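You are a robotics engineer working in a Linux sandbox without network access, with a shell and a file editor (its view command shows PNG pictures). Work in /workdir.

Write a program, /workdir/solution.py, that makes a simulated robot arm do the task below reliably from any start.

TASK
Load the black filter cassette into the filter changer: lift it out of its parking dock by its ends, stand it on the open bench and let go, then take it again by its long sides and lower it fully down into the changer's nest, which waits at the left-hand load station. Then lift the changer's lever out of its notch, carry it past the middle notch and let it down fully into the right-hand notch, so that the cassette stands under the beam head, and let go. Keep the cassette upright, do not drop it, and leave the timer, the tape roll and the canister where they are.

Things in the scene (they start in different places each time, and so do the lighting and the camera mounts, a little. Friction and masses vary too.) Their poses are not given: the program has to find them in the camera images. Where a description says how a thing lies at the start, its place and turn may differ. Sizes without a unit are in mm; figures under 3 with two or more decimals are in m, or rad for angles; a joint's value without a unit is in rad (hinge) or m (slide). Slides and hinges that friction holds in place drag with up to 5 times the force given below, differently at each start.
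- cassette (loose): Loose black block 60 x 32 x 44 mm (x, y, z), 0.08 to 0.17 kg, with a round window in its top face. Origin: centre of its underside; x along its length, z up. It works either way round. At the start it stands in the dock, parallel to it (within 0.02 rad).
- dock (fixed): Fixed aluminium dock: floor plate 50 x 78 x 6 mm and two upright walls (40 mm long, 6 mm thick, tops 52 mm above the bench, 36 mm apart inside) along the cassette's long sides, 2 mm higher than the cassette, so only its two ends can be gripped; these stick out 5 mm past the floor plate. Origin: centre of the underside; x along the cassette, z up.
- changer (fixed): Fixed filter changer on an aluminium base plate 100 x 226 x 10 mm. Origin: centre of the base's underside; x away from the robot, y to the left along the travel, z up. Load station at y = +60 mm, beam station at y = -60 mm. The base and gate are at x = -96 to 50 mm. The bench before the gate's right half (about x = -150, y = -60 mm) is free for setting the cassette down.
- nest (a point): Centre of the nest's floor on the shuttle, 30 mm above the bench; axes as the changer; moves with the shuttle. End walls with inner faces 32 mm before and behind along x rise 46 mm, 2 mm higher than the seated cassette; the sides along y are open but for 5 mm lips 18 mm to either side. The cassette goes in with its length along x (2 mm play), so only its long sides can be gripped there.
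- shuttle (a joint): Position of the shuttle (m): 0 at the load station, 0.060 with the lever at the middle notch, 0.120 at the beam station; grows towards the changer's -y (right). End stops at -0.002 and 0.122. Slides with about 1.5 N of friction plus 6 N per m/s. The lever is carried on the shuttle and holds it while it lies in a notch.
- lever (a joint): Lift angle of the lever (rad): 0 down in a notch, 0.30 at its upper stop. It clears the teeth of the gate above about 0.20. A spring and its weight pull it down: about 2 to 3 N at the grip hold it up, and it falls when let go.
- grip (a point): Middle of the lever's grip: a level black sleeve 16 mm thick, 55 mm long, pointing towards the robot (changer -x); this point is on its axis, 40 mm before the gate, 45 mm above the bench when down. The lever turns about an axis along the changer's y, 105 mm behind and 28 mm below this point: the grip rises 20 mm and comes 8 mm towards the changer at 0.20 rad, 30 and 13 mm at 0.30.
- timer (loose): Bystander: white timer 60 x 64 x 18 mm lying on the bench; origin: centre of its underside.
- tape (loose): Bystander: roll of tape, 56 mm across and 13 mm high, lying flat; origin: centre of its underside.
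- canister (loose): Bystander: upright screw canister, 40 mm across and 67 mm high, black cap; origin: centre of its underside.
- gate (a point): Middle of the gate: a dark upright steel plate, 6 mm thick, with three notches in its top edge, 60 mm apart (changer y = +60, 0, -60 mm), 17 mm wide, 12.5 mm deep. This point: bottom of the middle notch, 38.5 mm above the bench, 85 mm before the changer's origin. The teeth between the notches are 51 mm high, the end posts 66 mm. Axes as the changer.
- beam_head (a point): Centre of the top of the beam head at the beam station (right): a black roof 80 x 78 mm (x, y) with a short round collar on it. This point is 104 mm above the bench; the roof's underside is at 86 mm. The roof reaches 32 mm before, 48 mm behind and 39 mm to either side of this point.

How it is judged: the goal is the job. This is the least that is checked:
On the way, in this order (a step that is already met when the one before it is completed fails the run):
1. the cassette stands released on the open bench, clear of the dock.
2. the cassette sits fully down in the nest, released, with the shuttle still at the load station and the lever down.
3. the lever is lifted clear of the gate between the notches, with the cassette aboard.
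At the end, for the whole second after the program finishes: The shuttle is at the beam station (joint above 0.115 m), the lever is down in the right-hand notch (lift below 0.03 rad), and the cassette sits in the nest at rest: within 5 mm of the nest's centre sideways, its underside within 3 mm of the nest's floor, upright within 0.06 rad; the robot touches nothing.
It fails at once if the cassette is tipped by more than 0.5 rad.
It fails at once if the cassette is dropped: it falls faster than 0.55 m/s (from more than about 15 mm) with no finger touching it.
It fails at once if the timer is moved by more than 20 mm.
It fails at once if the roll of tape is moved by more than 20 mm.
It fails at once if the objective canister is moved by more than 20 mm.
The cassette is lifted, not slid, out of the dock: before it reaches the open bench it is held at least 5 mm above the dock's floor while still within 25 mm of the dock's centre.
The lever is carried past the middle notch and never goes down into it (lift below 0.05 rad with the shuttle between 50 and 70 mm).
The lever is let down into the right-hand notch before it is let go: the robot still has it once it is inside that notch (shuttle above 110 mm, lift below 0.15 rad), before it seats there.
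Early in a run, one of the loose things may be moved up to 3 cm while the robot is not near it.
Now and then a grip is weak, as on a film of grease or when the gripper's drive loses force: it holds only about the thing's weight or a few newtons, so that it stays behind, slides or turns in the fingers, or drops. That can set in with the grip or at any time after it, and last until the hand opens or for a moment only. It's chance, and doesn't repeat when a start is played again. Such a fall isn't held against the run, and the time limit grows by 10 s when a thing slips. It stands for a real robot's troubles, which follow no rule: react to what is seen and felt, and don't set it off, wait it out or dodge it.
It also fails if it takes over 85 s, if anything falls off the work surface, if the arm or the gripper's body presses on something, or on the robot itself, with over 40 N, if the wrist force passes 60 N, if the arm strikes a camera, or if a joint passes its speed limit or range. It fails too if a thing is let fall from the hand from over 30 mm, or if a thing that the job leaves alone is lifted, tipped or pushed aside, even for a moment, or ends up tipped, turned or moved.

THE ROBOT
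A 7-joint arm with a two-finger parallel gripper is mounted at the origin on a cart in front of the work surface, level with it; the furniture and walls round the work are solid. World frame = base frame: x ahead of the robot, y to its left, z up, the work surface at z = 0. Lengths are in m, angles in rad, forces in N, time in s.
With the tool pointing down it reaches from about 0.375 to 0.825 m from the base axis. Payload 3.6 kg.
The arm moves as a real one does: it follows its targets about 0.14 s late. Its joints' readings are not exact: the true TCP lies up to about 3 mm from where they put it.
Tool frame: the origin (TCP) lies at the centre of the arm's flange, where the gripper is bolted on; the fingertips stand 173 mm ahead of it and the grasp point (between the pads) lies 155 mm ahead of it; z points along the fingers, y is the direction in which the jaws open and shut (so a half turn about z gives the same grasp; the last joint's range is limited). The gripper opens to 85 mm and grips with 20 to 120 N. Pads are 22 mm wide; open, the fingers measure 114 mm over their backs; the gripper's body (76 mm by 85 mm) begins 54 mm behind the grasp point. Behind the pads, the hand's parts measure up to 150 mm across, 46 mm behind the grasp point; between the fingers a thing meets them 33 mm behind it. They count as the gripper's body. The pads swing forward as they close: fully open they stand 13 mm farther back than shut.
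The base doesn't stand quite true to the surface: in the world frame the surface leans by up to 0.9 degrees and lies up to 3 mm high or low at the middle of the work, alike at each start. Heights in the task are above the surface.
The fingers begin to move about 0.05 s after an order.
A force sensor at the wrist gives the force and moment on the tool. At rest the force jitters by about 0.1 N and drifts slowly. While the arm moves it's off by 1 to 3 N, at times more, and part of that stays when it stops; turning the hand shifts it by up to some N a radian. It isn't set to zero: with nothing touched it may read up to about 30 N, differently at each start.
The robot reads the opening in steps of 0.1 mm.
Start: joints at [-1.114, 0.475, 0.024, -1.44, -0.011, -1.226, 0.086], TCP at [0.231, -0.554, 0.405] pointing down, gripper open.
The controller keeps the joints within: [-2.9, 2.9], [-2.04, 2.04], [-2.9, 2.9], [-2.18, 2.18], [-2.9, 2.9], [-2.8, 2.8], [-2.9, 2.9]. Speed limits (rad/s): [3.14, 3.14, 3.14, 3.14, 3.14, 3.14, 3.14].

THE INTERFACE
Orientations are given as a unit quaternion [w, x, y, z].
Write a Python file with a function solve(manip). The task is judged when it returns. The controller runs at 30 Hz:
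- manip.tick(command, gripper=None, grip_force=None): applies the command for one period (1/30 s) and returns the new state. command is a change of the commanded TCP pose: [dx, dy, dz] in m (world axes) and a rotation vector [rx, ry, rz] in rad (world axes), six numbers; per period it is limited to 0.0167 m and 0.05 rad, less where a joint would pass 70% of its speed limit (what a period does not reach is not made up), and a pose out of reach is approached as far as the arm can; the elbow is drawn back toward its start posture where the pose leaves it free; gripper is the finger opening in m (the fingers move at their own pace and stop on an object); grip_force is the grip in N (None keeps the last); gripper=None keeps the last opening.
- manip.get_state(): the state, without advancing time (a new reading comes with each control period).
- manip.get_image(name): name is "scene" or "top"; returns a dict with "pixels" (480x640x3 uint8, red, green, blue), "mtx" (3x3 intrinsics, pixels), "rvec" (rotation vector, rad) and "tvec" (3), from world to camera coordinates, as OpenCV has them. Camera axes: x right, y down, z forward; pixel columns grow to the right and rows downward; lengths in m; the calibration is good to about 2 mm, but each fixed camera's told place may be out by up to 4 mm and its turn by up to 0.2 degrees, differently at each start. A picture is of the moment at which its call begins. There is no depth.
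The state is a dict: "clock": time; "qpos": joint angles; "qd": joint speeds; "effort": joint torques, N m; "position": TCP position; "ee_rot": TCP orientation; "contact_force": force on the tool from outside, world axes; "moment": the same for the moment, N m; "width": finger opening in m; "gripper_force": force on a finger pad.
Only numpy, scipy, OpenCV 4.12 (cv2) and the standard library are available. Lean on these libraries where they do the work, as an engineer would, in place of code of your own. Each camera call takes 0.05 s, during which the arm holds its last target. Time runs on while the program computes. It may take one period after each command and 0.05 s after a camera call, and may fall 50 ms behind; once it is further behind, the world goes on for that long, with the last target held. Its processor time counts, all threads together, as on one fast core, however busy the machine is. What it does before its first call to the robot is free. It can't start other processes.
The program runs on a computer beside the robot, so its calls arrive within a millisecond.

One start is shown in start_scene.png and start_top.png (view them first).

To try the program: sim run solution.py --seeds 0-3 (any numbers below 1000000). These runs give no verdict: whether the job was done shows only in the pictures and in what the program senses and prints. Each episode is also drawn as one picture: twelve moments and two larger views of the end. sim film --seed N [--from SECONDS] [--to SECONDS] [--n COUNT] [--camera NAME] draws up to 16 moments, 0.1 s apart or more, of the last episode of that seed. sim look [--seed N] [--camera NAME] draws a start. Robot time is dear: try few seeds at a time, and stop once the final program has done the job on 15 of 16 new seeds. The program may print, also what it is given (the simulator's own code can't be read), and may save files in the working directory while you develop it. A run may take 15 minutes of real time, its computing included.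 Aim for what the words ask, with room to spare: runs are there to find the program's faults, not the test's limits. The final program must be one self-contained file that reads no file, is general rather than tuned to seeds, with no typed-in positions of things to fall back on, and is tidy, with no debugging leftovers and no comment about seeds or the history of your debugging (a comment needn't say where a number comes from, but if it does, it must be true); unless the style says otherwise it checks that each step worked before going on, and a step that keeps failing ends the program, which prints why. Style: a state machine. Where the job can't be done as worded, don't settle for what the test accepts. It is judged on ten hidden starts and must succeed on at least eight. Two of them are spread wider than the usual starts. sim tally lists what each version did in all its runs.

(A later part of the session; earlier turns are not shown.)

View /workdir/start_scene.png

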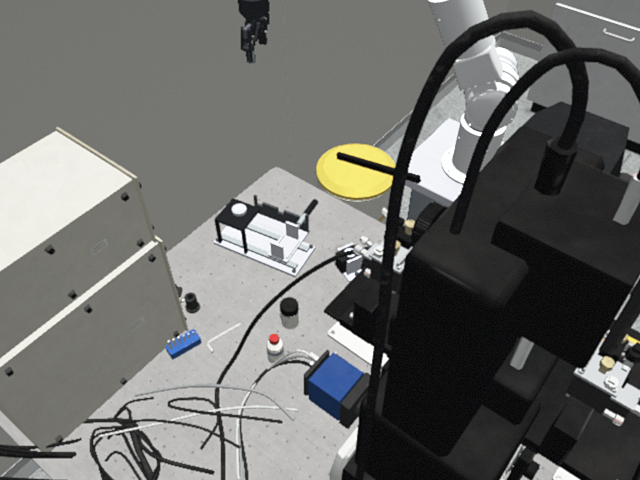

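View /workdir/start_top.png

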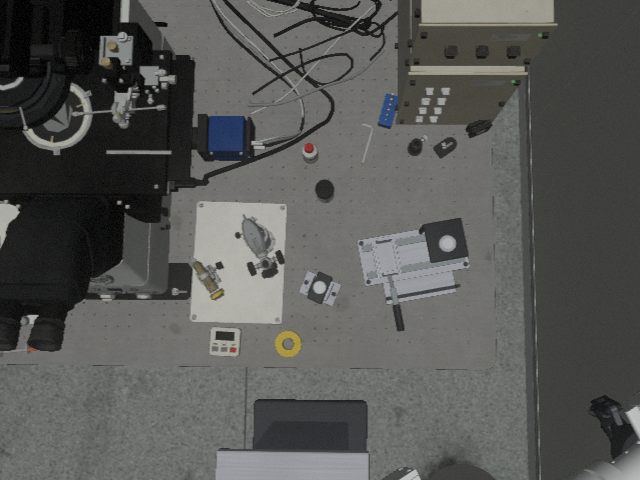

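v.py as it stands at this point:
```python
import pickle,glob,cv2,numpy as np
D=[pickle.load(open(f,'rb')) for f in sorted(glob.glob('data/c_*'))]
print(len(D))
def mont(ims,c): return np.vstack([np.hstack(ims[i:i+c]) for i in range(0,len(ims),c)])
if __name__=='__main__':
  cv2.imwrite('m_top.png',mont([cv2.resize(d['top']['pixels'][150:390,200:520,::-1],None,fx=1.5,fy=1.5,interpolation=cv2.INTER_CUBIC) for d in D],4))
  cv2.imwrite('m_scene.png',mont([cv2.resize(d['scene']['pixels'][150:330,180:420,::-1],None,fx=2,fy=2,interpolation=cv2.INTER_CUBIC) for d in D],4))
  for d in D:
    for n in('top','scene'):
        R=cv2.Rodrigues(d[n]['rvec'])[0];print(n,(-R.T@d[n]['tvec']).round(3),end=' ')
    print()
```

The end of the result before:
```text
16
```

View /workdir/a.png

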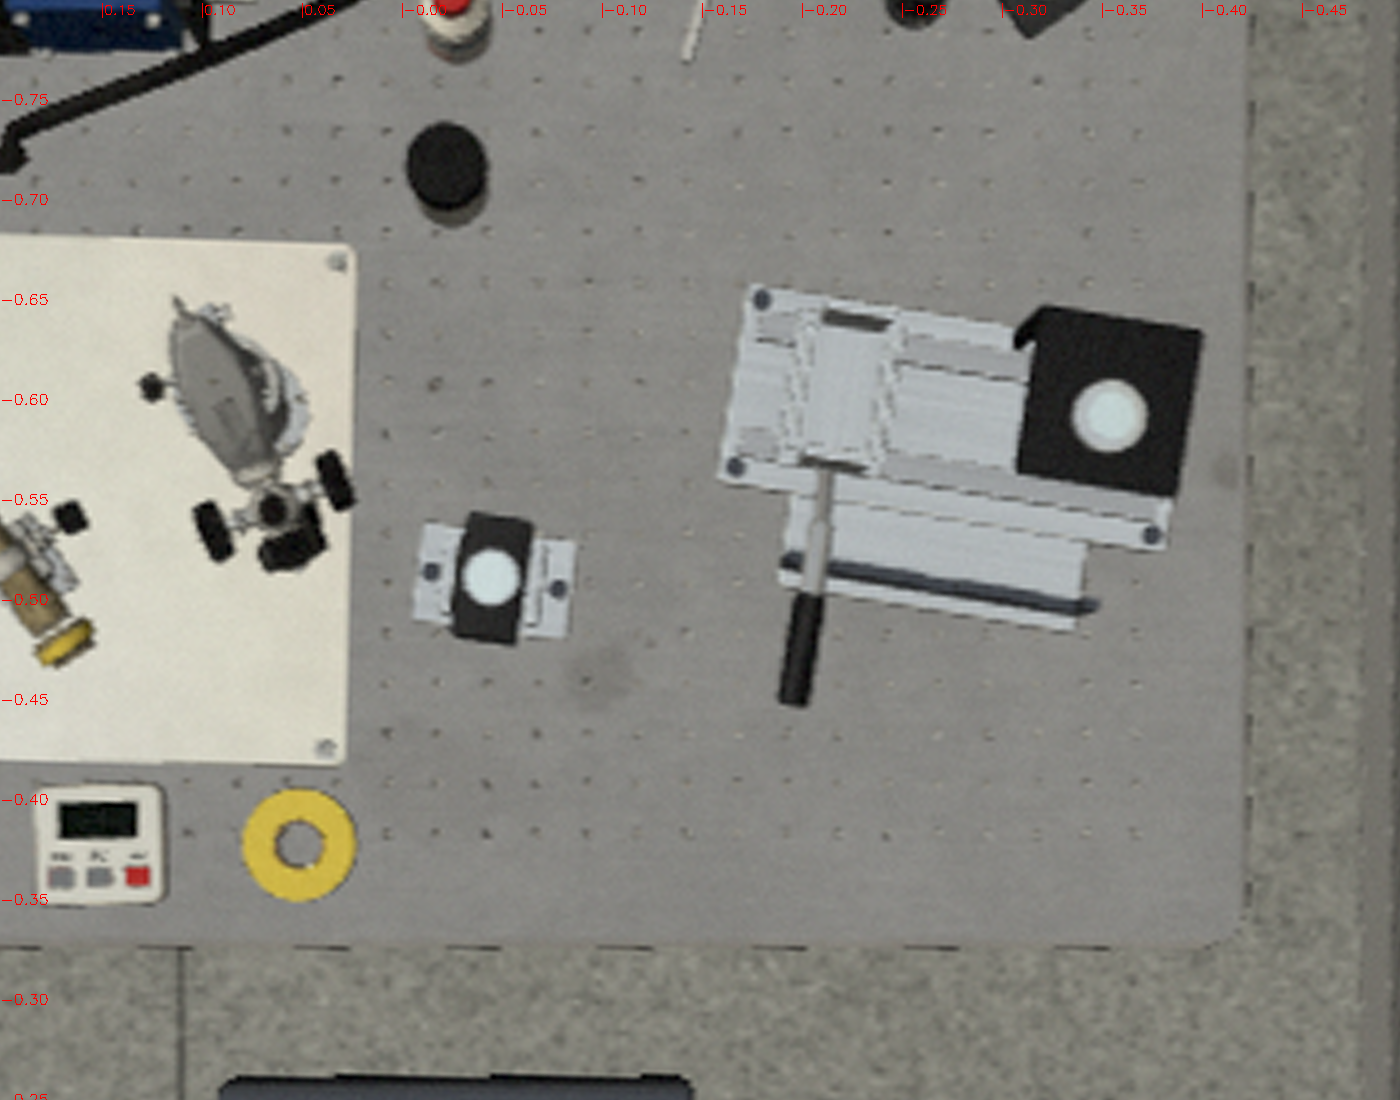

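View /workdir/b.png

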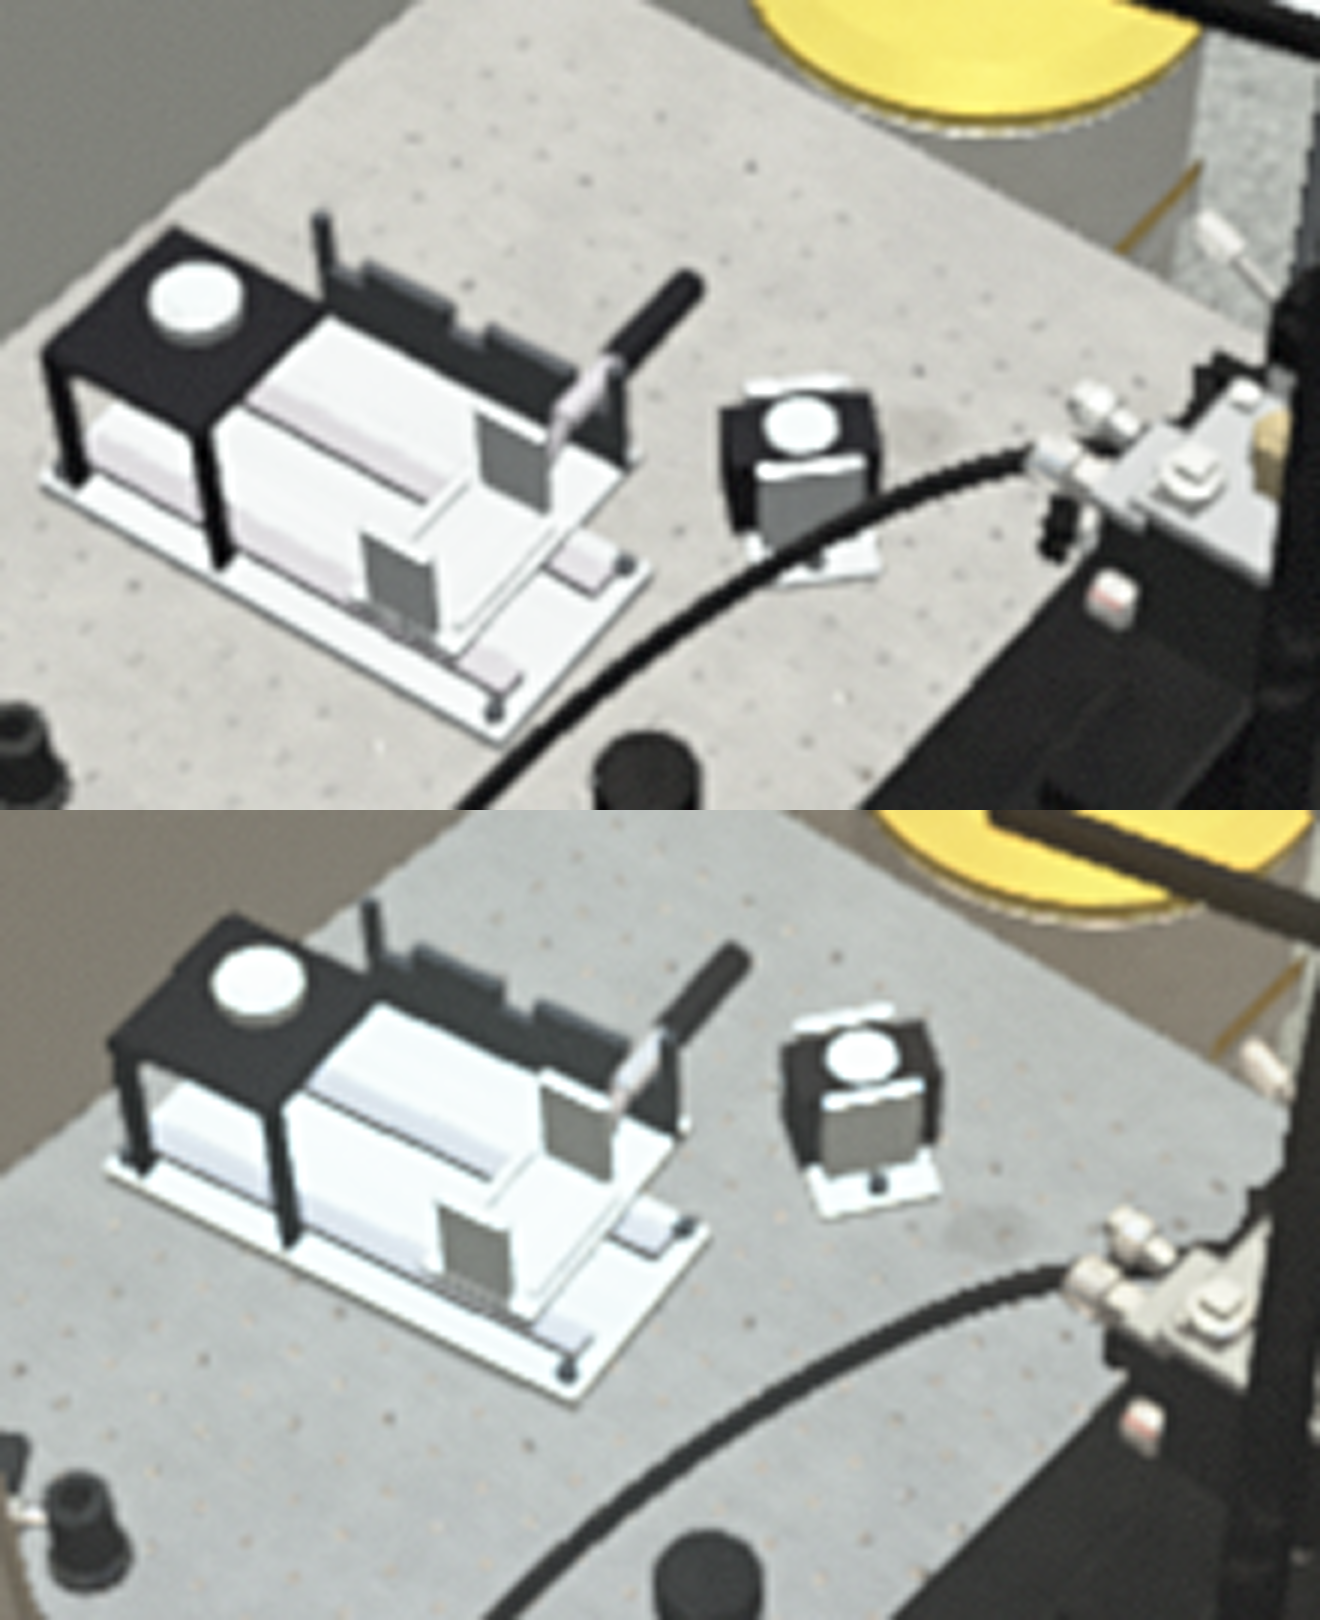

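```bash
cd /workdir; cat > perc.py <<'E'
import cv2
import numpy as np
from scipy.ndimage import maximum_filter
from scipy.optimize import least_squares
from scipy.spatial.transform import Rotation

MM = 1e-3
BENCH, ALU, ALU_SIDE, RAIL, STEEL, BLACK, GLASS = range(7)
NOMINAL_GREY = np.array([125., 190., 90., 170., 55., 35., 220.])

def rot_z(a):
    return Rotation.from_rotvec([0, 0, a]).as_matrix()

def place(pose, pts):
    return np.asarray(pts) @ rot_z(pose[2]).T + [pose[0], pose[1], 0]

def prism(outline, z0, z1, top, side):
    o=np.asarray(outline,float)
    return (np.vstack([np.c_[o,np.full(len(o),z1)],np.c_[o,np.full(len(o),z0)]])*MM, top, side)
def box(x0,x1,y0,y1,z0,z1,top,side=None):
    return prism([(x0,y0),(x1,y0),(x1,y1),(x0,y1)],z0,z1,top,top if side is None else side)
def disc(x,y,r,z0,z1,top,side=None):
    a=np.linspace(0,2*np.pi,20,endpoint=False)
    return prism(np.c_[x+r*np.cos(a),y+r*np.sin(a)],z0,z1,top,top if side is None else side)
def rod(x0,x1,y,z,r,m):
    a=np.linspace(0,2*np.pi,12,endpoint=False)
    return (np.array([(x,y+r*np.cos(t),z+r*np.sin(t)) for x in (x0,x1) for t in a])*MM,m,m)

G=dict(fy=74,fz=6,gy=74,roof=93,col=18,leg=8,sx=42,sy=105,sr=5,win=13.5,dsy=32,dsr=4.5,rodr=5,s0=-152.5,s1=-97.5,wy=16,wt=6)
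def changer_model(G=G):
    g=type('g',(),G)
    return [box(-96,-50,-g.fy,g.fy,0,g.fz,ALU,ALU_SIDE),box(-50,50,-113,113,0,10,ALU,ALU_SIDE),
      *[disc(x,y,g.sr,10,13,STEEL) for x in(-g.sx,g.sx) for y in(-g.sy,g.sy)],
      box(-88,-82,-g.gy,g.gy,g.fz,51,STEEL),box(-88,-82,-g.gy,-68.5,51,66,STEEL),box(-88,-82,68.5,g.gy,51,66,STEEL),
      box(48-g.leg,48,-99,-99+g.leg,10,86,BLACK),box(48-g.leg,48,-21-g.leg,-21,10,86,BLACK),
      box(-32,48,-99,-21,86,g.roof,BLACK),disc(0,-60,g.col,g.roof,104,GLASS,ALU_SIDE)]
def shuttle_model(G=G):
    g=type('g',(),G)
    return [rod(-98,-38,60,45,g.rodr,RAIL),rod(g.s0,g.s1,60,45,8,BLACK),
      box(32,32+g.wt,60-g.wy,60+g.wy,30,76,ALU,ALU_SIDE),box(-32-g.wt,-32,60-g.wy,60+g.wy,30,76,ALU,ALU_SIDE)]
def dock_model(G=G):
    g=type('g',(),G)
    return [box(-25,25,-39,39,0,6,ALU,ALU_SIDE),disc(0,g.dsy,g.dsr,6,9,STEEL),disc(0,-g.dsy,g.dsr,6,9,STEEL),
      box(-20,20,18,24,6,52,ALU,ALU_SIDE),box(-20,20,-24,-18,6,52,ALU,ALU_SIDE)]
def cassette_model(z,G=G):
    return [box(-30,30,-16,16,z,z+44,BLACK),disc(0,0,G['win'],z+44,z+44.5,GLASS)]
def posed(model,pose):
    R=rot_z(pose[2]);t=[pose[0],pose[1],pose[3] if len(pose)>3 else 0]
    return [(p@R.T+t,a,b) for p,a,b in model]

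class View:
    def __init__(s,im,blur=0.6):
        s.grey=cv2.cvtColor(im['pixels'],cv2.COLOR_RGB2GRAY).astype(np.float32)
        R=cv2.Rodrigues(np.asarray(im['rvec'],float))[0]
        s.P=im['mtx']@np.c_[R,im['tvec']];s.eye=-R.T@im['tvec'];s.blur=blur
    def project(s,p):
        c=p@s.P[:,:3].T+s.P[:,3];return c[...,:2]/c[...,2:]
    def on_plane(s,uv,z):
        d=np.linalg.solve(s.P[:,:3],[uv[0],uv[1],1]);return s.eye+d*(z-s.eye[2])/d[2]
    def window(s,solids,m=5):
        uv=s.project(np.vstack([p for p,_,_ in solids]))
        lo=np.maximum(uv.min(0)-m,0).astype(int);hi=np.minimum(uv.max(0)+m+1,s.grey.shape[::-1]).astype(int)
        return lo,hi
    def labels(s,solids,win,k):
        lo,hi=win;L=np.zeros(((hi-lo)*k)[::-1],np.uint8)
        for p,top,side in sorted(solids,key=lambda q:q[0][:,2].max()):
            uv=np.round(((s.project(p)-lo+.5)*k-.5)*16).astype(np.int32)
            cv2.fillConvexPoly(L,cv2.convexHull(uv),side,shift=4)
            if top!=side: cv2.fillConvexPoly(L,uv[:len(uv)//2],top,shift=4)
        return L
    def shrink(s,img,win):
        return cv2.GaussianBlur(cv2.resize(img,tuple(win[1]-win[0]),interpolation=cv2.INTER_AREA).astype(np.float32),(5,5),s.blur)
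    def crop(s,win): return s.grey[win[0][1]:win[1][1],win[0][0]:win[1][0]]
    def render(s,solids,win,grey,k):
        lut=np.zeros(256,np.uint8);lut[:len(grey)]=np.clip(grey,0,255)
        return s.shrink(cv2.LUT(s.labels(solids,win,k),lut),win)
    def mask(s,solids,win): return cv2.dilate(s.labels(solids,win,1),np.ones((7,7),np.uint8))>0
    def score(s,solids):
        win=s.window(solids);m=s.mask(solids,win)
        return np.corrcoef(s.render(solids,win,NOMINAL_GREY,2)[m],s.crop(win)[m])[0,1]
    def greys(s,solids,win,m):
        L=s.labels(solids,win,4)
        A=np.stack([s.shrink((L==c).astype(np.float32),win)[m] for c in range(7)],1)
        return NOMINAL_GREY+np.linalg.lstsq(np.vstack([A,.3*np.eye(7)]),np.r_[s.crop(win)[m]-A@NOMINAL_GREY,np.zeros(7)],rcond=None)[0]
    def fit(s,build,x,step,k=6):
        x=np.array(x,float);step=np.array(step)
        for _ in range(2):
            sol=build(x);win=s.window(sol,8);m=s.mask(sol,win);g=s.greys(sol,win,m);seen=s.crop(win)[m]
            f=lambda u:s.render(build(x+u*step),win,g,k)[m]-seen
            jac=lambda u:np.stack([(f(u+e)-f(u-e))/2 for e in np.eye(len(x))],1)
            r=least_squares(f,np.zeros(len(x)),jac,method='trf',loss='soft_l1',f_scale=12,x_scale=1,max_nfev=8,xtol=1e-2,ftol=1e-3)
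            x=x+r.x*step
        s.last=(win,m,g,r.fun)
        return x,np.corrcoef(r.fun+seen,seen)[0,1]
    def discs(s,n=25):
        d=cv2.GaussianBlur(s.grey,(0,0),3.5)-cv2.GaussianBlur(s.grey,(0,0),8)
        v,u=np.nonzero((d==maximum_filter(d,11))&(d>10))
        out=[]
        for i in np.argsort(-d[v,u]):
            p=s.on_plane((u[i],v[i]),.05)
            if .3<np.hypot(*p[:2])<.9 and p[0]>.25: out.append((u[i],v[i]))
        return out[:n]
    def search(s,model,anchor,yaws):
        best=(-1,None)
        for uv in s.discs():
            p=s.on_plane(uv,anchor[2])
            for a in yaws:
                pose=np.r_[(p-rot_z(a)@anchor)[:2],a];sc=s.score(posed(model,pose))
                if sc>best[0]:best=(sc,pose,uv,s.discs().index(uv))
        return best
E
cat > t1.py <<'E'
from v import *
from perc import *
import time
out=[];res=[]
for d in D:
    t=time.time();V=View(d['top']);C=changer_model()+shuttle_model();K=dock_model()+cassette_model(6)
    a=V.search(C,np.array([0,-.06,.104]),np.arange(-.6,.61,.1));b=V.search(K,np.array([0,0,.05]),np.arange(-1.57,1.57,.2));t1=time.time()
    c,sc=V.fit(lambda x:posed(C,x),a[1],[.001,.001,.01]);w=V.last
    k,sk=V.fit(lambda x:posed(K,x),b[1],[.001,.001,.03]);w2=V.last
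    print('%.2f %d %.2f %d'%(a[0],a[3],b[0],b[3]),c.round(4),'%.3f'%sc,k.round(4),'%.3f'%sk,'%.2f %.2f'%(t1-t,time.time()-t1),w[2].round())
    res.append((c,k))
    if len(out)<3:
        r=[]
        for M,x,ww in((C,c,w),(K,k,w2)):
            im=V.render(posed(M,x),ww[0],ww[2],6);cr=V.crop(ww[0])
            r.append(cv2.resize(np.hstack([cr,im,128+2*(cr-im)]),(1500,450) if M is C else (1500,450),interpolation=cv2.INTER_NEAREST))
        out.append(np.vstack(r))
pickle.dump(res,open('res.pkl','wb'))
cv2.imwrite('a.png',np.vstack(out[:2]))
E
python3 t1.py
```

View /workdir/a.png

```text
16
0.89 0 0.89 3 [ 0.5854 -0.2876  0.2245] 0.953 [ 0.5914 -0.0752 -0.5253] 0.972 0.56 0.07 [131. 163.  58. 127.  81.  32. 167.]
0.83 0 0.94 4 [ 0.6361 -0.2502  0.062 ] 0.939 [ 0.5159 -0.1176 -0.7657] 0.967 0.57 0.08 [140. 176.  66. 131.  74.  48. 171.]
0.85 0 0.92 4 [ 0.5895 -0.2773 -0.1639] 0.957 [ 0.5083 -0.0472 -0.1369] 0.970 0.51 0.08 [135. 175.  66. 141.  73.  31. 176.]
0.90 0 0.92 4 [ 0.6069 -0.2625 -0.1975] 0.949 [ 0.4737 -0.0658  0.2194] 0.971 0.52 0.06 [139. 196.  85. 147.  78.  30. 182.]
0.88 1 0.91 7 [ 0.6027 -0.2581 -0.076 ] 0.938 [ 0.4629 -0.0713 -0.4945] 0.959 0.57 0.08 [122. 162.  66. 131.  61.  50. 167.]
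0.87 1 0.95 3 [ 0.5979 -0.2467 -0.1695] 0.942 [ 0.524  -0.0829 -0.7421] 0.973 0.55 0.07 [121. 169.  71. 134.  68.  37. 177.]
0.91 0 0.93 2 [ 0.574  -0.2821 -0.1001] 0.939 [ 0.4835 -0.0669 -0.213 ] 0.971 0.51 0.06 [121. 161.  63. 132.  66.  46. 167.]
0.88 1 0.92 5 [ 0.6306 -0.2722 -0.0306] 0.946 [ 0.4855 -0.0959 -0.0376] 0.970 0.60 0.06 [116. 155.  76. 136.  71.  53. 157.]
0.81 2 0.92 7 [ 0.6601 -0.2138  0.1477] 0.940 [ 0.4135 -0.094   0.0172] 0.953 0.51 0.07 [122. 160.  69. 144.  62.  45. 169.]
0.92 0 0.88 4 [ 0.5743 -0.2807 -0.1889] 0.959 [ 0.4575 -0.1184 -0.8668] 0.973 0.49 0.05 [129. 171.  56. 150.  70.  26. 166.]
0.83 0 0.90 4 [ 0.5987 -0.2878  0.1497] 0.952 [ 0.4523 -0.174  -0.6266] 0.962 0.53 0.08 [125. 189.  77. 152.  69.  40. 189.]
0.81 1 0.88 3 [ 0.6564 -0.245  -0.1372] 0.935 [ 0.4387 -0.1762 -0.4921] 0.975 0.54 0.07 [141. 189.  93. 139.  84.  42. 186.]
0.89 0 0.91 5 [ 0.6404 -0.2425 -0.1249] 0.941 [ 0.4306 -0.1827 -0.3118] 0.969 0.52 0.07 [120. 181.  71. 148.  64.  46. 180.]
0.91 0 0.94 4 [ 0.6107 -0.2507  0.1878] 0.954 [ 0.4627 -0.131   0.0613] 0.971 0.54 0.07 [140. 178.  86. 134.  75.  39. 176.]
0.92 0 0.89 5 [ 0.6403 -0.275  -0.0846] 0.950 [ 0.5708 -0.0954 -0.4945] 0.970 0.48 0.06 [123. 174.  86. 144.  79.  55. 175.]
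0.88 2 0.92 3 [ 0.5907 -0.2875 -0.1797] 0.941 [ 0.4425 -0.0507 -0.561 ] 0.971 0.57 0.07 [123. 159.  71. 148.  72.  71. 166.]
[ WARN:0@9.944] global loadsave.cpp:1063 imwrite_ Unsupported depth image for selected encoder is fallbacked to CV_8U.
```

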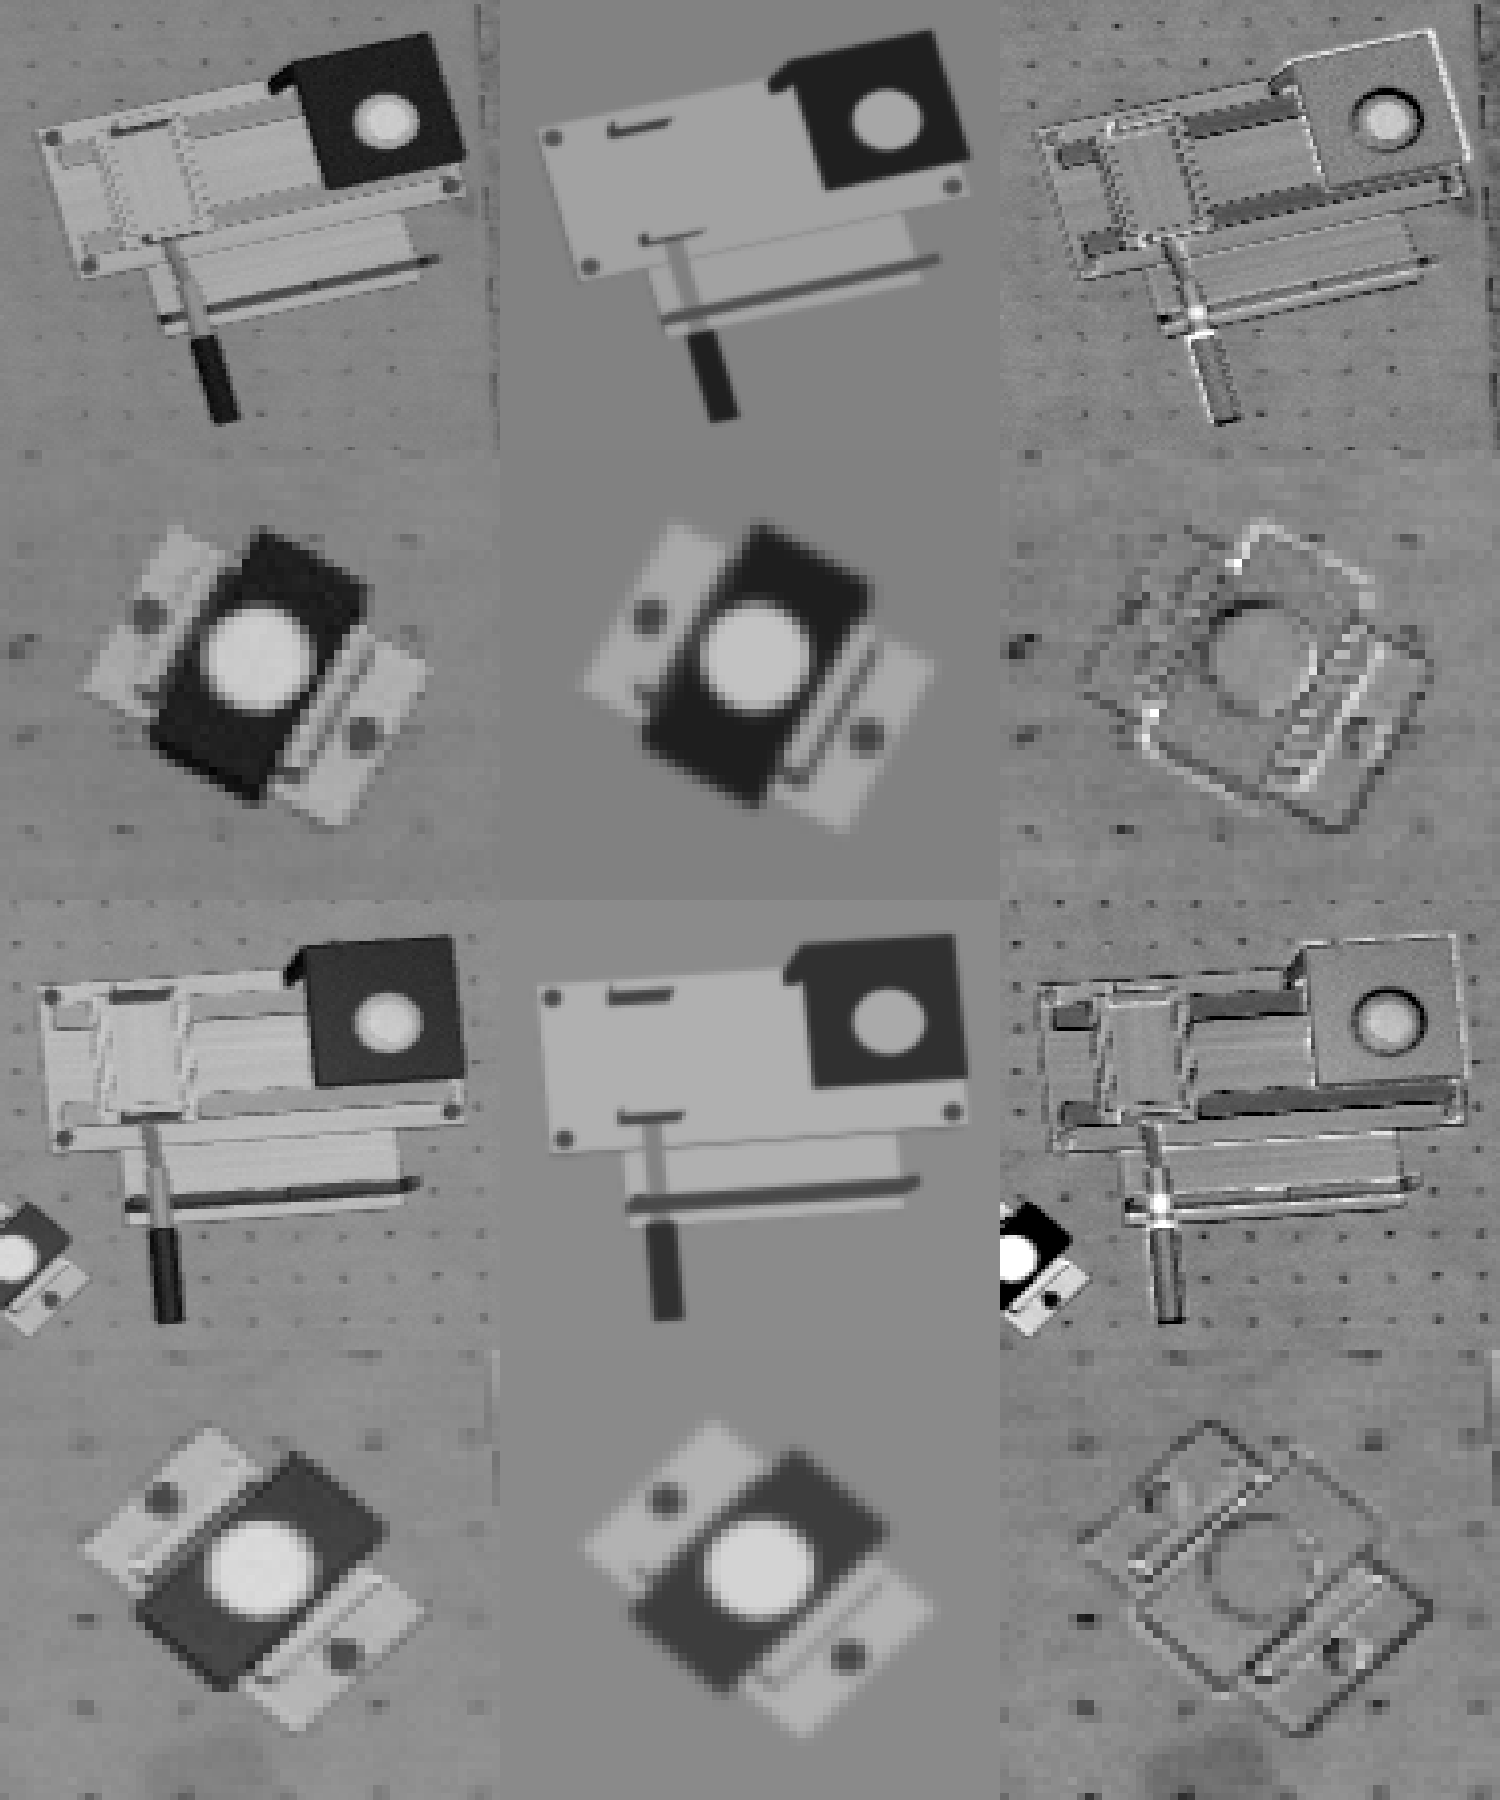

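```bash
cd /workdir; python3 - <<'E'
s=open('perc.py').read()
s=s.replace("G=dict(","G=dict(ra=18,rb=34,ry=102,rz=18,lens=13,shy=24,shx=38,rz0=45,rodx=-62,")
s=s.replace("      box(-88,-82,-g.gy,g.gy,g.fz,51,STEEL),","      box(g.ra,g.rb,-g.ry,g.ry,10,g.rz,RAIL,ALU_SIDE),box(-g.rb,-g.ra,-g.ry,g.ry,10,g.rz,RAIL,ALU_SIDE),\n      box(-88,-82,-g.gy,g.gy,g.fz,49,STEEL),")
s=s.replace("disc(0,-60,g.col,g.roof,104,GLASS,ALU_SIDE)]","disc(0,-60,g.col,g.roof,103.5,RAIL,ALU_SIDE),disc(0,-60,g.lens,103.5,104,GLASS)]")
s=s.replace("return [rod(-98,-38,60,45,g.rodr,RAIL)","return [box(-g.shx,g.shx,60-g.shy,60+g.shy,22,30,ALU,ALU_SIDE),rod(-98,-38,60,45,g.rodr,RAIL)")
open('perc.py','w').write(s)
E
cat > t2.py <<'E'
from v import *
from perc import *
res=pickle.load(open('res.pkl','rb'))
Vs=[View(d['top'],.5) for d in D]
keys=['fy','gy','roof','col','leg','sx','sy','sr','rodr','s0','s1','wy','wt','ra','rb','ry','lens','shy','shx','rz']
out=[]
for V,(c,k) in zip(Vs,res):
    def b(x):
        g=dict(G);g.update(zip(keys,x[4:]));return posed(changer_model(g)+shuttle_model(g),x[:4])
    x,sc=V.fit(b,np.r_[c,0,[G[q] for q in keys]],[.001,.001,.01,.004]+[1]*len(keys),k=8);out.append(x);print(x[:4].round(4),sc)
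out=np.array(out)
for i,q in enumerate(keys):print(q,G[q],np.median(out[:,4+i]).round(1),out[:,4+i].std().round(1))
keys=['win','dsy','dsr'];out=[]
for V,(c,k) in zip(Vs,res):
    def b(x):
        g=dict(G);g.update(zip(keys,x[5:]));return posed(dock_model(g),x[:3])+posed(cassette_model(6,g),np.r_[place(x,[x[3],x[4],0])[:2],x[2]])
    x,sc=V.fit(b,np.r_[k,0,0,[G[q] for q in keys]],[.001,.001,.03,.001,.001]+[1]*len(keys),k=8);out.append(x);print(x.round(4),sc)
E
python3 t2.py
cat > probe.py <<'E'
import numpy as np, pickle
from scipy.spatial.transform import Rotation as Ro
def solve(m):
    s=m.get_state();L=[]
    def rot(s): return Ro.from_quat(s['ee_rot'],scalar_first=True)
    p=s['position'].copy();R=rot(s)
    def tick(dp=np.zeros(3),dr=np.zeros(3),**k):
        nonlocal s,p,R
        s=m.tick(np.r_[dp,dr],**k);p=p+dp;R=Ro.from_rotvec(dr)*R;L.append((s,p.copy()))
    def go(q,yaw,T):
        Rt=Ro.from_euler('z',yaw)*Ro.from_euler('x',np.pi);d=np.array(q)-p;r=(Rt*R.inv()).as_rotvec()
        u=np.linspace(0,1,int(T*30)+1);u=u**3*(10-15*u+6*u*u)
        for a in np.diff(u): tick(d*a,r*a)
        for i in range(25):
            tick()
            if i%6==0: print(i,((s['position']-p)*1e3).round(2),((rot(s)*R.inv()).as_rotvec()*1e3).round(1),s['contact_force'].round(2))
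        print(s['qpos'].round(2))
    go([.43,-.33,.3],0,2)
    pickle.dump({n:m.get_image(n) for n in('top','scene')},open('data/p1.pkl','wb'))
    for i in range(40):
        tick(gripper=0.0,grip_force=30)
        if i%2==0:print('w',s['width'],s['gripper_force'])
    f0=s['contact_force'];z=[]
    while p[2]>.16:
        tick(np.array([0,0,-(.002 if p[2]>.2 else .0004)]))
        if p[2]>.19: f0=s['contact_force']
        print('z',round(p[2],4),s['position'].round(4),(s['contact_force']-f0).round(2))
        if s['contact_force'][2]-f0[2]>5:break
    for i in range(12):
        tick();print('h',round(p[2],4),s['position'].round(4),(s['contact_force']-f0).round(2))
    go([.43,-.33,.3],0,1)
    go([.33,-.46,.3],0,1.2)
    pickle.dump({n:m.get_image(n) for n in('top','scene')},open('data/p2.pkl','wb'))
    pickle.dump(L,open('data/log.pkl','wb'))
E
sim run probe.py --seeds 2
```

```text
16
[ 0.5866 -0.2893  0.2233 -0.011 ] 0.980718584829679
[ 0.6372 -0.2511  0.0609 -0.007 ] 0.9725867207699589
[ 0.5898 -0.2776 -0.1637 -0.0021] 0.9800853988275869
[ 0.6077 -0.2633 -0.1979 -0.0048] 0.9820129860354283
[ 0.6037 -0.259  -0.0767 -0.0066] 0.9736323475455341
[ 0.599  -0.2477 -0.1702 -0.0088] 0.9832299511053577
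[ 0.5746 -0.2828 -0.1007 -0.0038] 0.9748354609769998
[ 0.6316 -0.273  -0.0315 -0.0061] 0.9794176556128861
[ 0.6607 -0.2142  0.1463 -0.0025] 0.9737455515395038
[ 0.5748 -0.2815 -0.1898 -0.0045] 0.9814356539492484
[ 0.5994 -0.2885  0.15   -0.0042] 0.9800259622465356
[ 0.6575 -0.2459 -0.1384 -0.0066] 0.9788842894227647
[ 0.6413 -0.243  -0.1269 -0.0048] 0.9759485478684428
[ 0.6118 -0.2516  0.1864 -0.0063] 0.978359269641105
[ 0.6411 -0.2757 -0.0862 -0.0046] 0.977949503093948
[ 0.5912 -0.288  -0.181  -0.0035] 0.9707354918860163
fy 74 74.5 0.2
gy 74 75.2 0.3
roof 93 91.4 1.0
col 18 17.1 0.2
leg 8 8.4 0.6
sx 42 41.9 0.1
sy 105 105.5 0.2
sr 5 4.7 0.1
rodr 5 5.7 0.3
s0 -152.5 -155.3 0.2
s1 -97.5 -101.0 0.3
wy 16 15.6 0.2
wt 6 6.1 0.2
ra 18 22.4 0.2
rb 34 35.7 0.2
ry 102 105.3 1.0
lens 13 14.2 0.9
shy 24 25.4 0.3
shx 38 37.8 0.1
rz 18 19.7 2.7
[ 5.91700e-01 -7.49000e-02 -5.25500e-01 -2.00000e-04 -1.10000e-03
  1.33495e+01  3.18787e+01  4.71550e+00] 0.980810457711196
[ 5.16000e-01 -1.16700e-01 -7.67100e-01  8.00000e-04 -9.00000e-04
  1.33447e+01  3.19215e+01  4.73090e+00] 0.9755792757994195
[ 5.09300e-01 -4.74000e-02 -1.37100e-01 -1.30000e-03  1.00000e-04
  1.34096e+01  3.19393e+01  4.67370e+00] 0.9763558334371633
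[ 4.74200e-01 -6.65000e-02  2.23400e-01 -3.00000e-04  8.00000e-04
  1.35484e+01  3.20043e+01  4.62640e+00] 0.9735100180532519
[ 4.64100e-01 -7.24000e-02 -4.89900e-01 -2.00000e-03  6.00000e-04
  1.33279e+01  3.17784e+01  4.90030e+00] 0.9784470152290563
[ 5.23300e-01 -8.21000e-02 -7.44500e-01  1.40000e-03 -3.00000e-04
  1.33071e+01  3.18411e+01  4.86460e+00] 0.9822963079086439
[ 4.83100e-01 -6.66000e-02 -2.11600e-01  7.00000e-04 -3.00000e-04
  1.33081e+01  3.20952e+01  4.70660e+00] 0.9758272619605497
[ 4.85400e-01 -9.51000e-02 -3.71000e-02  1.00000e-04 -1.10000e-03
  1.33396e+01  3.16820e+01  4.69450e+00] 0.9760339651750873
[ 4.15800e-01 -9.35000e-02  1.78000e-02 -2.70000e-03 -6.00000e-04
  1.33744e+01  3.18442e+01  4.67090e+00] 0.9822287211416378
[ 4.56700e-01 -1.17400e-01 -8.67400e-01  1.50000e-03 -1.00000e-04
  1.34369e+01  3.17930e+01  4.68120e+00] 0.9799173699651312
[ 4.53500e-01 -1.74800e-01 -6.17000e-01 -1.90000e-03 -0.00000e+00
  1.35114e+01  3.19427e+01  4.61810e+00] 0.9795823725691963
[ 4.38800e-01 -1.76700e-01 -4.84400e-01 -4.00000e-04  8.00000e-04
  1.33487e+01  3.21687e+01  4.57060e+00] 0.9807019894680354
[ 4.29700e-01 -1.82700e-01 -3.13000e-01  1.30000e-03  5.00000e-04
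  1.34979e+01  3.18390e+01  4.71240e+00] 0.9790710534365382
[ 4.63100e-01 -1.31000e-01  6.41000e-02 -5.00000e-04  1.00000e-04
  1.34295e+01  3.18680e+01  4.65450e+00] 0.9733912686215265
[ 5.69900e-01 -9.52000e-02 -4.94600e-01  1.30000e-03  6.00000e-04
  1.33859e+01  3.20414e+01  4.69750e+00] 0.9803030808510691
[ 4.42500e-01 -5.11000e-02 -5.61200e-01 -4.00000e-04  7.00000e-04
  1.32012e+01  3.20157e+01  4.82690e+00] 0.9777449826610776
seed 2: ran (14.5 s)
  peaks (forces smoothed over 0.04 s; joint_speed as a share of its limit): {'wrist_N': 18.04, 'joint_speed': 0.17}
  printed:
    0 [-4.22 -1.54  1.07] [-5.8  1.5 -5.2] [ -0.28  -3.2  -17.01]
    6 [-5.17 -0.68 -0.64] [-3.2  4.7 -3.7] [ -0.71  -2.9  -17.24]
    12 [-4.52 -1.1  -0.08] [-3.9  2.7 -4.3] [ -0.63  -3.26 -16.92]
    18 [-4.14 -1.24  0.21] [-4.3  1.7 -4.5] [ -0.41  -3.26 -16.98]
    24 [-3.98 -1.28  0.32] [-4.5  1.3 -4.5] [ -0.47  -3.09 -17.01]
    [-0.68  0.45  0.15 -1.78 -0.09 -0.92 -0.49]
    w 0.085455 0.0
    w 0.079785 0.0
    w 0.07087500000000001 0.0
    w 0.061425 0.0
    w 0.05157 0.0
    w 0.04131 0.0
    w 0.030915 0.0
    w 0.02025 0.0
    w 0.00972 0.0
    w 0.000675 0.0
    w 0.0 0.0
    w 0.0 0.0
    w 0.0 0.0
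    w 0.0 0.0
    w 0.0 0.0
    w 0.0 0.0
    w 0.0 0.0
    w 0.0 0.0
    w 0.0 0.0
    w 0.0 0.0
    z 0.298 [ 0.4261 -0.3313  0.3004] [0. 0. 0.]
    z 0.296 [ 0.4261 -0.3313  0.3003] [0. 0. 0.]
    z 0.294 [ 0.426  -0.3313  0.2999] [0. 0. 0.]
    z 0.292 [ 0.426  -0.3313  0.2991] [0. 0. 0.]
    z 0.29 [ 0.4262 -0.3315  0.298 ] [0. 0. 0.]
    z 0.288 [ 0.4266 -0.3317  0.2968] [0. 0. 0.]
    z 0.286 [ 0.427  -0.332   0.2953] [0. 0. 0.]
    z 0.284 [ 0.4273 -0.3322  0.2934] [0. 0. 0.]
    z 0.282 [ 0.4275 -0.3322  0.2913] [0. 0. 0.]
    z 0.28 [ 0.4272 -0.3321  0.2892] [0. 0. 0.]
    z 0.278 [ 0.4271 -0.3319  0.287 ] [0. 0. 0.]
    z 0.276 [ 0.4269 -0.3319  0.2849] [0. 0. 0.]
    z 0.274 [ 0.4268 -0.3318  0.2828] [0. 0. 0.]
    z 0.272 [ 0.4267 -0.3317  0.2807] [0. 0. 0.]
    z 0.27 [ 0.4266 -0.3316  0.2786] [0. 0. 0.]
    z 0.268 [ 0.4265 -0.3316  0.2765] [0. 0. 0.]
    z 0.266 [ 0.4265 -0.3316  0.2745] [0. 0. 0.]
    z 0.264 [ 0.4264 -0.3315  0.2725] [0. 0. 0.]
    z 0.262 [ 0.4264 -0.3315  0.2704] [0. 0. 0.]
    z 0.26 [ 0.4263 -0.3315  0.2684] [0. 0. 0.]
    z 0.258 [ 0.4263 -0.3314  0.2664] [0. 0. 0.]
    z 0.256 [ 0.4263 -0.3314  0.2644] [0. 0. 0.]
    z 0.254 [ 0.4262 -0.3314  0.2623] [0. 0. 0.]
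    z 0.252 [ 0.4262 -0.3314  0.2603] [0. 0. 0.]
    z 0.25 [ 0.4262 -0.3314  0.2583] [0. 0. 0.]
    z 0.248 [ 0.4262 -0.3314  0.2563] [0. 0. 0.]
    z 0.246 [ 0.4262 -0.3314  0.2543] [0. 0. 0.]
    z 0.244 [ 0.4262 -0.3314  0.2523] [0. 0. 0.]
    z 0.242 [ 0.4261 -0.3314  0.2503] [0. 0. 0.]
    z 0.24 [ 0.4261 -0.3314  0.2483] [0. 0. 0.]
    z 0.238 [ 0.4261 -0.3313  0.2463] [0. 0. 0.]
    z 0.236 [ 0.4261 -0.3313  0.2443] [0. 0. 0.]
    z 0.234 [ 0.4261 -0.3313  0.2423] [0. 0. 0.]
    z 0.232 [ 0.4261 -0.3313  0.2403] [0. 0. 0.]
    z 0.23 [ 0.4261 -0.3313  0.2383] [0. 0. 0.]
    z 0.228 [ 0.4261 -0.3313  0.2363] [0. 0. 0.]
    z 0.226 [ 0.4261 -0.3313  0.2343] [0. 0. 0.]
    z 0.224 [ 0.4261 -0.3313  0.2323] [0. 0. 0.]
    z 0.222 [ 0.4261 -0.3313  0.2303] [0. 0. 0.]
    z 0.22 [ 0.4261 -0.3313  0.2283] [0. 0. 0.]
    z 0.218 [ 0.4261 -0.3313  0.2263] [0. 0. 0.]
    z 0.216 [ 0.4261 -0.3313  0.2243] [0. 0. 0.]
    z 0.214 [ 0.4261 -0.3313  0.2223] [0. 0. 0.]
    z 0.212 [ 0.4261 -0.3313  0.2203] [0. 0. 0.]
    z 0.21 [ 0.4261 -0.3313  0.2183] [0. 0. 0.]
    z 0.208 [ 0.4261 -0.3313  0.2163] [0. 0. 0.]
    z 0.206 [ 0.4261 -0.3313  0.2143] [0. 0. 0.]
    z 0.204 [ 0.4261 -0.3313  0.2123] [0. 0. 0.]
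    z 0.202 [ 0.4261 -0.3313  0.2103] [0. 0. 0.]
    z 0.2 [ 0.4261 -0.3313  0.2083] [0. 0. 0.]
    z 0.1996 [ 0.4261 -0.3313  0.2063] [0. 0. 0.]
    z 0.1992 [ 0.4261 -0.3313  0.2043] [0. 0. 0.]
    z 0.1988 [ 0.426  -0.3313  0.2027] [0. 0. 0.]
    z 0.1984 [ 0.426  -0.3313  0.2015] [0. 0. 0.]
    z 0.198 [ 0.426  -0.3313  0.2007] [0. 0. 0.]
    z 0.1976 [ 0.426  -0.3313  0.2   ] [0. 0. 0.]
    z 0.1972 [ 0.4261 -0.3313  0.1994] [0. 0. 0.]
    z 0.1968 [ 0.4261 -0.3313  0.1989] [0. 0. 0.]
    z 0.1964 [ 0.4261 -0.3313  0.1985] [0. 0. 0.]
    z 0.196 [ 0.4261 -0.3313  0.1981] [0. 0. 0.]
    z 0.1956 [ 0.4261 -0.3313  0.1977] [0. 0. 0.]
    z 0.1952 [ 0.4261 -0.3313  0.1973] [0. 0. 0.]
    z 0.1948 [ 0.4261 -0.3313  0.1969] [0. 0. 0.]
    z 0.1944 [ 0.4261 -0.3313  0.1965] [0. 0. 0.]
    z 0.194 [ 0.4261 -0.3313  0.196 ] [0. 0. 0.]
    z 0.1936 [ 0.4261 -0.3313  0.1956] [0. 0. 0.]
    z 0.1932 [ 0.4261 -0.3313  0.1952] [0. 0. 0.]
    z 0.1928 [ 0.4261 -0.3313  0.1948] [0. 0. 0.]
    z 0.1924 [ 0.4261 -0.3313  0.1944] [0. 0. 0.]
    z 0.192 [ 0.4261 -0.3313  0.194 ] [0. 0. 0.]
    z 0.1916 [ 0.4261 -0.3313  0.1936] [0. 0. 0.]
    z 0.1912 [ 0.4261 -0.3313  0.1932] [0. 0. 0.]
    z 0.1908 [ 0.4261 -0.3313  0.1928] [0. 0. 0.]
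    z 0.1904 [ 0.4261 -0.3313  0.1924] [0. 0. 0.]
    z 0.19 [ 0.4261 -0.3313  0.192 ] [ 0.24  0.16 -0.1 ]
    z 0.1896 [ 0.4261 -0.3313  0.1916] [ 0.27  0.12 -0.06]
    z 0.1892 [ 0.4261 -0.3313  0.1912] [-0.04  0.04  0.34]
    z 0.1888 [ 0.4261 -0.3313  0.1908] [ 0.01 -0.05  0.5 ]
    z 0.1884 [ 0.4261 -0.3313  0.1904] [-0.22  0.03  0.27]
    z 0.188 [ 0.4261 -0.3313  0.19  ] [-0.1  -0.04  0.5 ]
    z 0.1876 [ 0.4261 -0.3313  0.1896] [-0.17 -0.03  0.18]
    z 0.1872 [ 0.4261 -0.3313  0.1892] [-0.01  0.1   0.18]
    z 0.1868 [ 0.4261 -0.3313  0.1888] [-0.34  0.21  0.17]
    z 0.1864 [ 0.4261 -0.3313  0.1884] [-0.24 -0.09  0.24]
    z 0.186 [ 0.4261 -0.3313  0.188 ] [-0.44  0.02  0.26]
    z 0.1856 [ 0.4261 -0.3313  0.1876] [-0.15 -0.09  0.29]
    z 0.1852 [ 0.4261 -0.3313  0.1872] [-0.1   0.05  0.17]
    z 0.1848 [ 0.4261 -0.3313  0.1868] [-0.31 -0.19  0.39]
    z 0.1844 [ 0.4261 -0.3313  0.1864] [-0.46 -0.17  0.43]
    z 0.184 [ 0.4261 -0.3313  0.186 ] [-0.47 -0.09  0.55]
    z 0.1836 [ 0.4261 -0.3313  0.1856] [-0.27  0.02  0.38]
    z 0.1832 [ 0.4261 -0.3313  0.1852] [-0.49  0.21 -0.04]
    z 0.1828 [ 0.4261 -0.3313  0.1848] [-0.59  0.25  0.29]
    z 0.1824 [ 0.4261 -0.3313  0.1844] [-0.5   0.09  0.22]
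    z 0.182 [ 0.4261 -0.3313  0.184 ] [-0.31 -0.13  0.35]
    z 0.1816 [ 0.4261 -0.3313  0.1836] [-0.3   0.09  0.23]
    z 0.1812 [ 0.4261 -0.3313  0.1832] [-0.32  0.04  0.19]
    z 0.1808 [ 0.4261 -0.3313  0.1828] [-0.13 -0.14  0.39]
    z 0.1804 [ 0.4261 -0.3313  0.1824] [-0.4   0.09  0.37]
    z 0.18 [ 0.4261 -0.3313  0.182 ] [-0.35  0.04  0.4 ]
    z 0.1796 [ 0.4261 -0.3313  0.1816] [-0.28 -0.12  0.01]
    z 0.1792 [ 0.4261 -0.3313  0.1812] [-0.21  0.09  0.21]
    z 0.1788 [ 0.4261 -0.3313  0.1808] [-0.25  0.26 -0.08]
    z 0.1784 [ 0.4261 -0.3313  0.1804] [-0.31 -0.12 -0.1 ]
    z 0.178 [ 0.4261 -0.3313  0.18  ] [-0.47  0.09 -0.06]
    z 0.1776 [ 0.4261 -0.3313  0.1796] [-0.48 -0.    0.2 ]
    z 0.1772 [ 0.4261 -0.3313  0.1792] [-0.34 -0.43  0.02]
    z 0.1768 [ 0.4261 -0.3313  0.1788] [-0.69  0.09  0.13]
    z 0.1764 [ 0.4261 -0.3313  0.1784] [-0.81 -0.19 -0.05]
    z 0.176 [ 0.4261 -0.3313  0.178 ] [-0.49 -0.31  0.2 ]
    z 0.1756 [ 0.4261 -0.3313  0.1776] [-0.2  -0.2   0.33]
    z 0.1752 [ 0.4261 -0.3313  0.1772] [-0.08 -0.17  0.35]
    z 0.1748 [ 0.4261 -0.3313  0.1768] [-0.28  0.04  0.5 ]
    z 0.1744 [ 0.4261 -0.3313  0.1764] [-0.37  0.33  0.48]
    z 0.174 [ 0.4261 -0.3313  0.176 ] [-0.   -0.15  0.83]
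    z 0.1736 [ 0.4261 -0.3313  0.1756] [-0.31  0.05  0.39]
    z 0.1732 [ 0.4261 -0.3313  0.1752] [-0.15 -0.29  0.24]
    z 0.1728 [ 0.4261 -0.3313  0.1748] [-0.12 -0.02  0.44]
    z 0.1724 [ 0.4261 -0.3313  0.1744] [-0.36  0.08  0.36]
    z 0.172 [ 0.4261 -0.3313  0.174 ] [-0.51  0.23  0.1 ]
    z 0.1716 [ 0.4261 -0.3313  0.1736] [-0.39  0.25  0.33]
    z 0.1712 [ 0.4261 -0.3313  0.1732] [-0.38 -0.08  0.02]
    z 0.1708 [ 0.4261 -0.3313  0.1728] [-0.41  0.12  0.23]
    z 0.1704 [ 0.4261 -0.3313  0.1724] [-0.05  0.08  0.14]
    z 0.17 [ 0.4261 -0.3313  0.172 ] [-0.12 -0.16  0.19]
    z 0.1696 [ 0.4261 -0.3313  0.1716] [ 0.28 -0.19  0.19]
    z 0.1692 [ 0.4261 -0.3313  0.1712] [ 0.06 -0.22 -0.01]
    z 0.1688 [ 0.4261 -0.3313  0.1708] [-0.15  0.16  0.33]
    z 0.1684 [ 0.4261 -0.3313  0.1704] [-0.04 -0.2   0.  ]
    z 0.168 [ 0.4261 -0.3313  0.17  ] [-0.06 -0.2  -0.08]
    z 0.1676 [ 0.4261 -0.3313  0.1696] [-0.23 -0.33  0.06]
    z 0.1672 [ 0.4261 -0.3313  0.1692] [-0.09 -0.1   0.16]
    z 0.1668 [ 0.4261 -0.3313  0.1688] [-0.11 -0.21  0.14]
    z 0.1664 [ 0.4261 -0.3313  0.1684] [ 0.08 -0.19 -0.43]
    z 0.166 [ 0.4261 -0.3313  0.168 ] [-0.34 -0.2  -0.19]
    z 0.1656 [ 0.4261 -0.3313  0.1676] [-0.17 -0.21  0.17]
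    z 0.1652 [ 0.4261 -0.3313  0.1674] [0.12 0.2  6.76]
    h 0.1652 [ 0.4261 -0.3313  0.1673] [ 0.32  0.77 10.18]
    h 0.1652 [ 0.4261 -0.3313  0.1673] [ 0.5   1.06 12.2 ]
    h 0.1652 [ 0.4261 -0.3313  0.1673] [ 0.7   1.13 14.64]
    h 0.1652 [ 0.4261 -0.3313  0.1673] [ 0.5   1.17 16.03]
    h 0.1652 [ 0.4261 -0.3313  0.1673] [ 0.62  1.31 17.14]
    h 0.1652 [ 0.4261 -0.3313  0.1673] [ 0.3   1.39 17.23]
    h 0.1652 [ 0.4261 -0.3312  0.1673] [ 0.58  1.01 17.29]
    h 0.1652 [ 0.4261 -0.3312  0.1673] [ 0.7   1.21 17.25]
    h 0.1652 [ 0.4261 -0.3312  0.1673] [ 0.65  1.15 17.36]
    h 0.1652 [ 0.426  -0.3312  0.1673] [ 0.63  1.22 17.69]
    h 0.1652 [ 0.426  -0.3312  0.1673] [ 0.61  1.29 17.79]
    h 0.1652 [ 0.426  -0.3312  0.1673] [ 0.68  1.12 18.04]
    0 [-4.23 -0.96 -4.59] [-2.4  2.3 -6.3] [ -0.25  -3.75 -16.52]
    6 [-4.15 -1.13 -0.86] [-3.2  2.3 -5.5] [ -0.57  -3.3  -17.04]
    12 [-4.03 -1.26 -0.06] [-3.9  1.7 -5.3] [ -0.28  -3.15 -17.27]
    18 [-3.98 -1.32  0.25] [-4.3  1.3 -5.2] [ -0.44  -3.29 -17.23]
    24 [-3.96 -1.34  0.35] [-4.4  1.2 -5. ] [ -0.53  -3.43 -17.04]
    [-0.55  0.48 -0.04 -1.74  0.02 -0.92 -0.59]
    0 [-4.84 -0.69  1.89] [-6.3  1.1 -7.9] [ -0.31  -3.37 -16.79]
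    6 [-3.76 -0.9   0.82] [-4.5  1.  -3.9] [ -0.36  -3.92 -17.22]
    12 [-0.81  0.9   0.48] [-3.9 -0.   2. ] [ -0.54  -3.84 -16.48]
    18 [-2.78 -0.67  0.5 ] [-4.4  0.6 -2.5] [ -0.62  -3.08 -16.93]
    24 [-3.59 -1.43  0.45] [-4.5  0.9 -4.3] [ -0.36  -3.1  -16.81]
    [-0.84  0.52 -0.04 -1.67  0.02 -0.95 -0.89]
seed 2 drawn, picture: /workdir/pics/film_17_2.png
1 run
```

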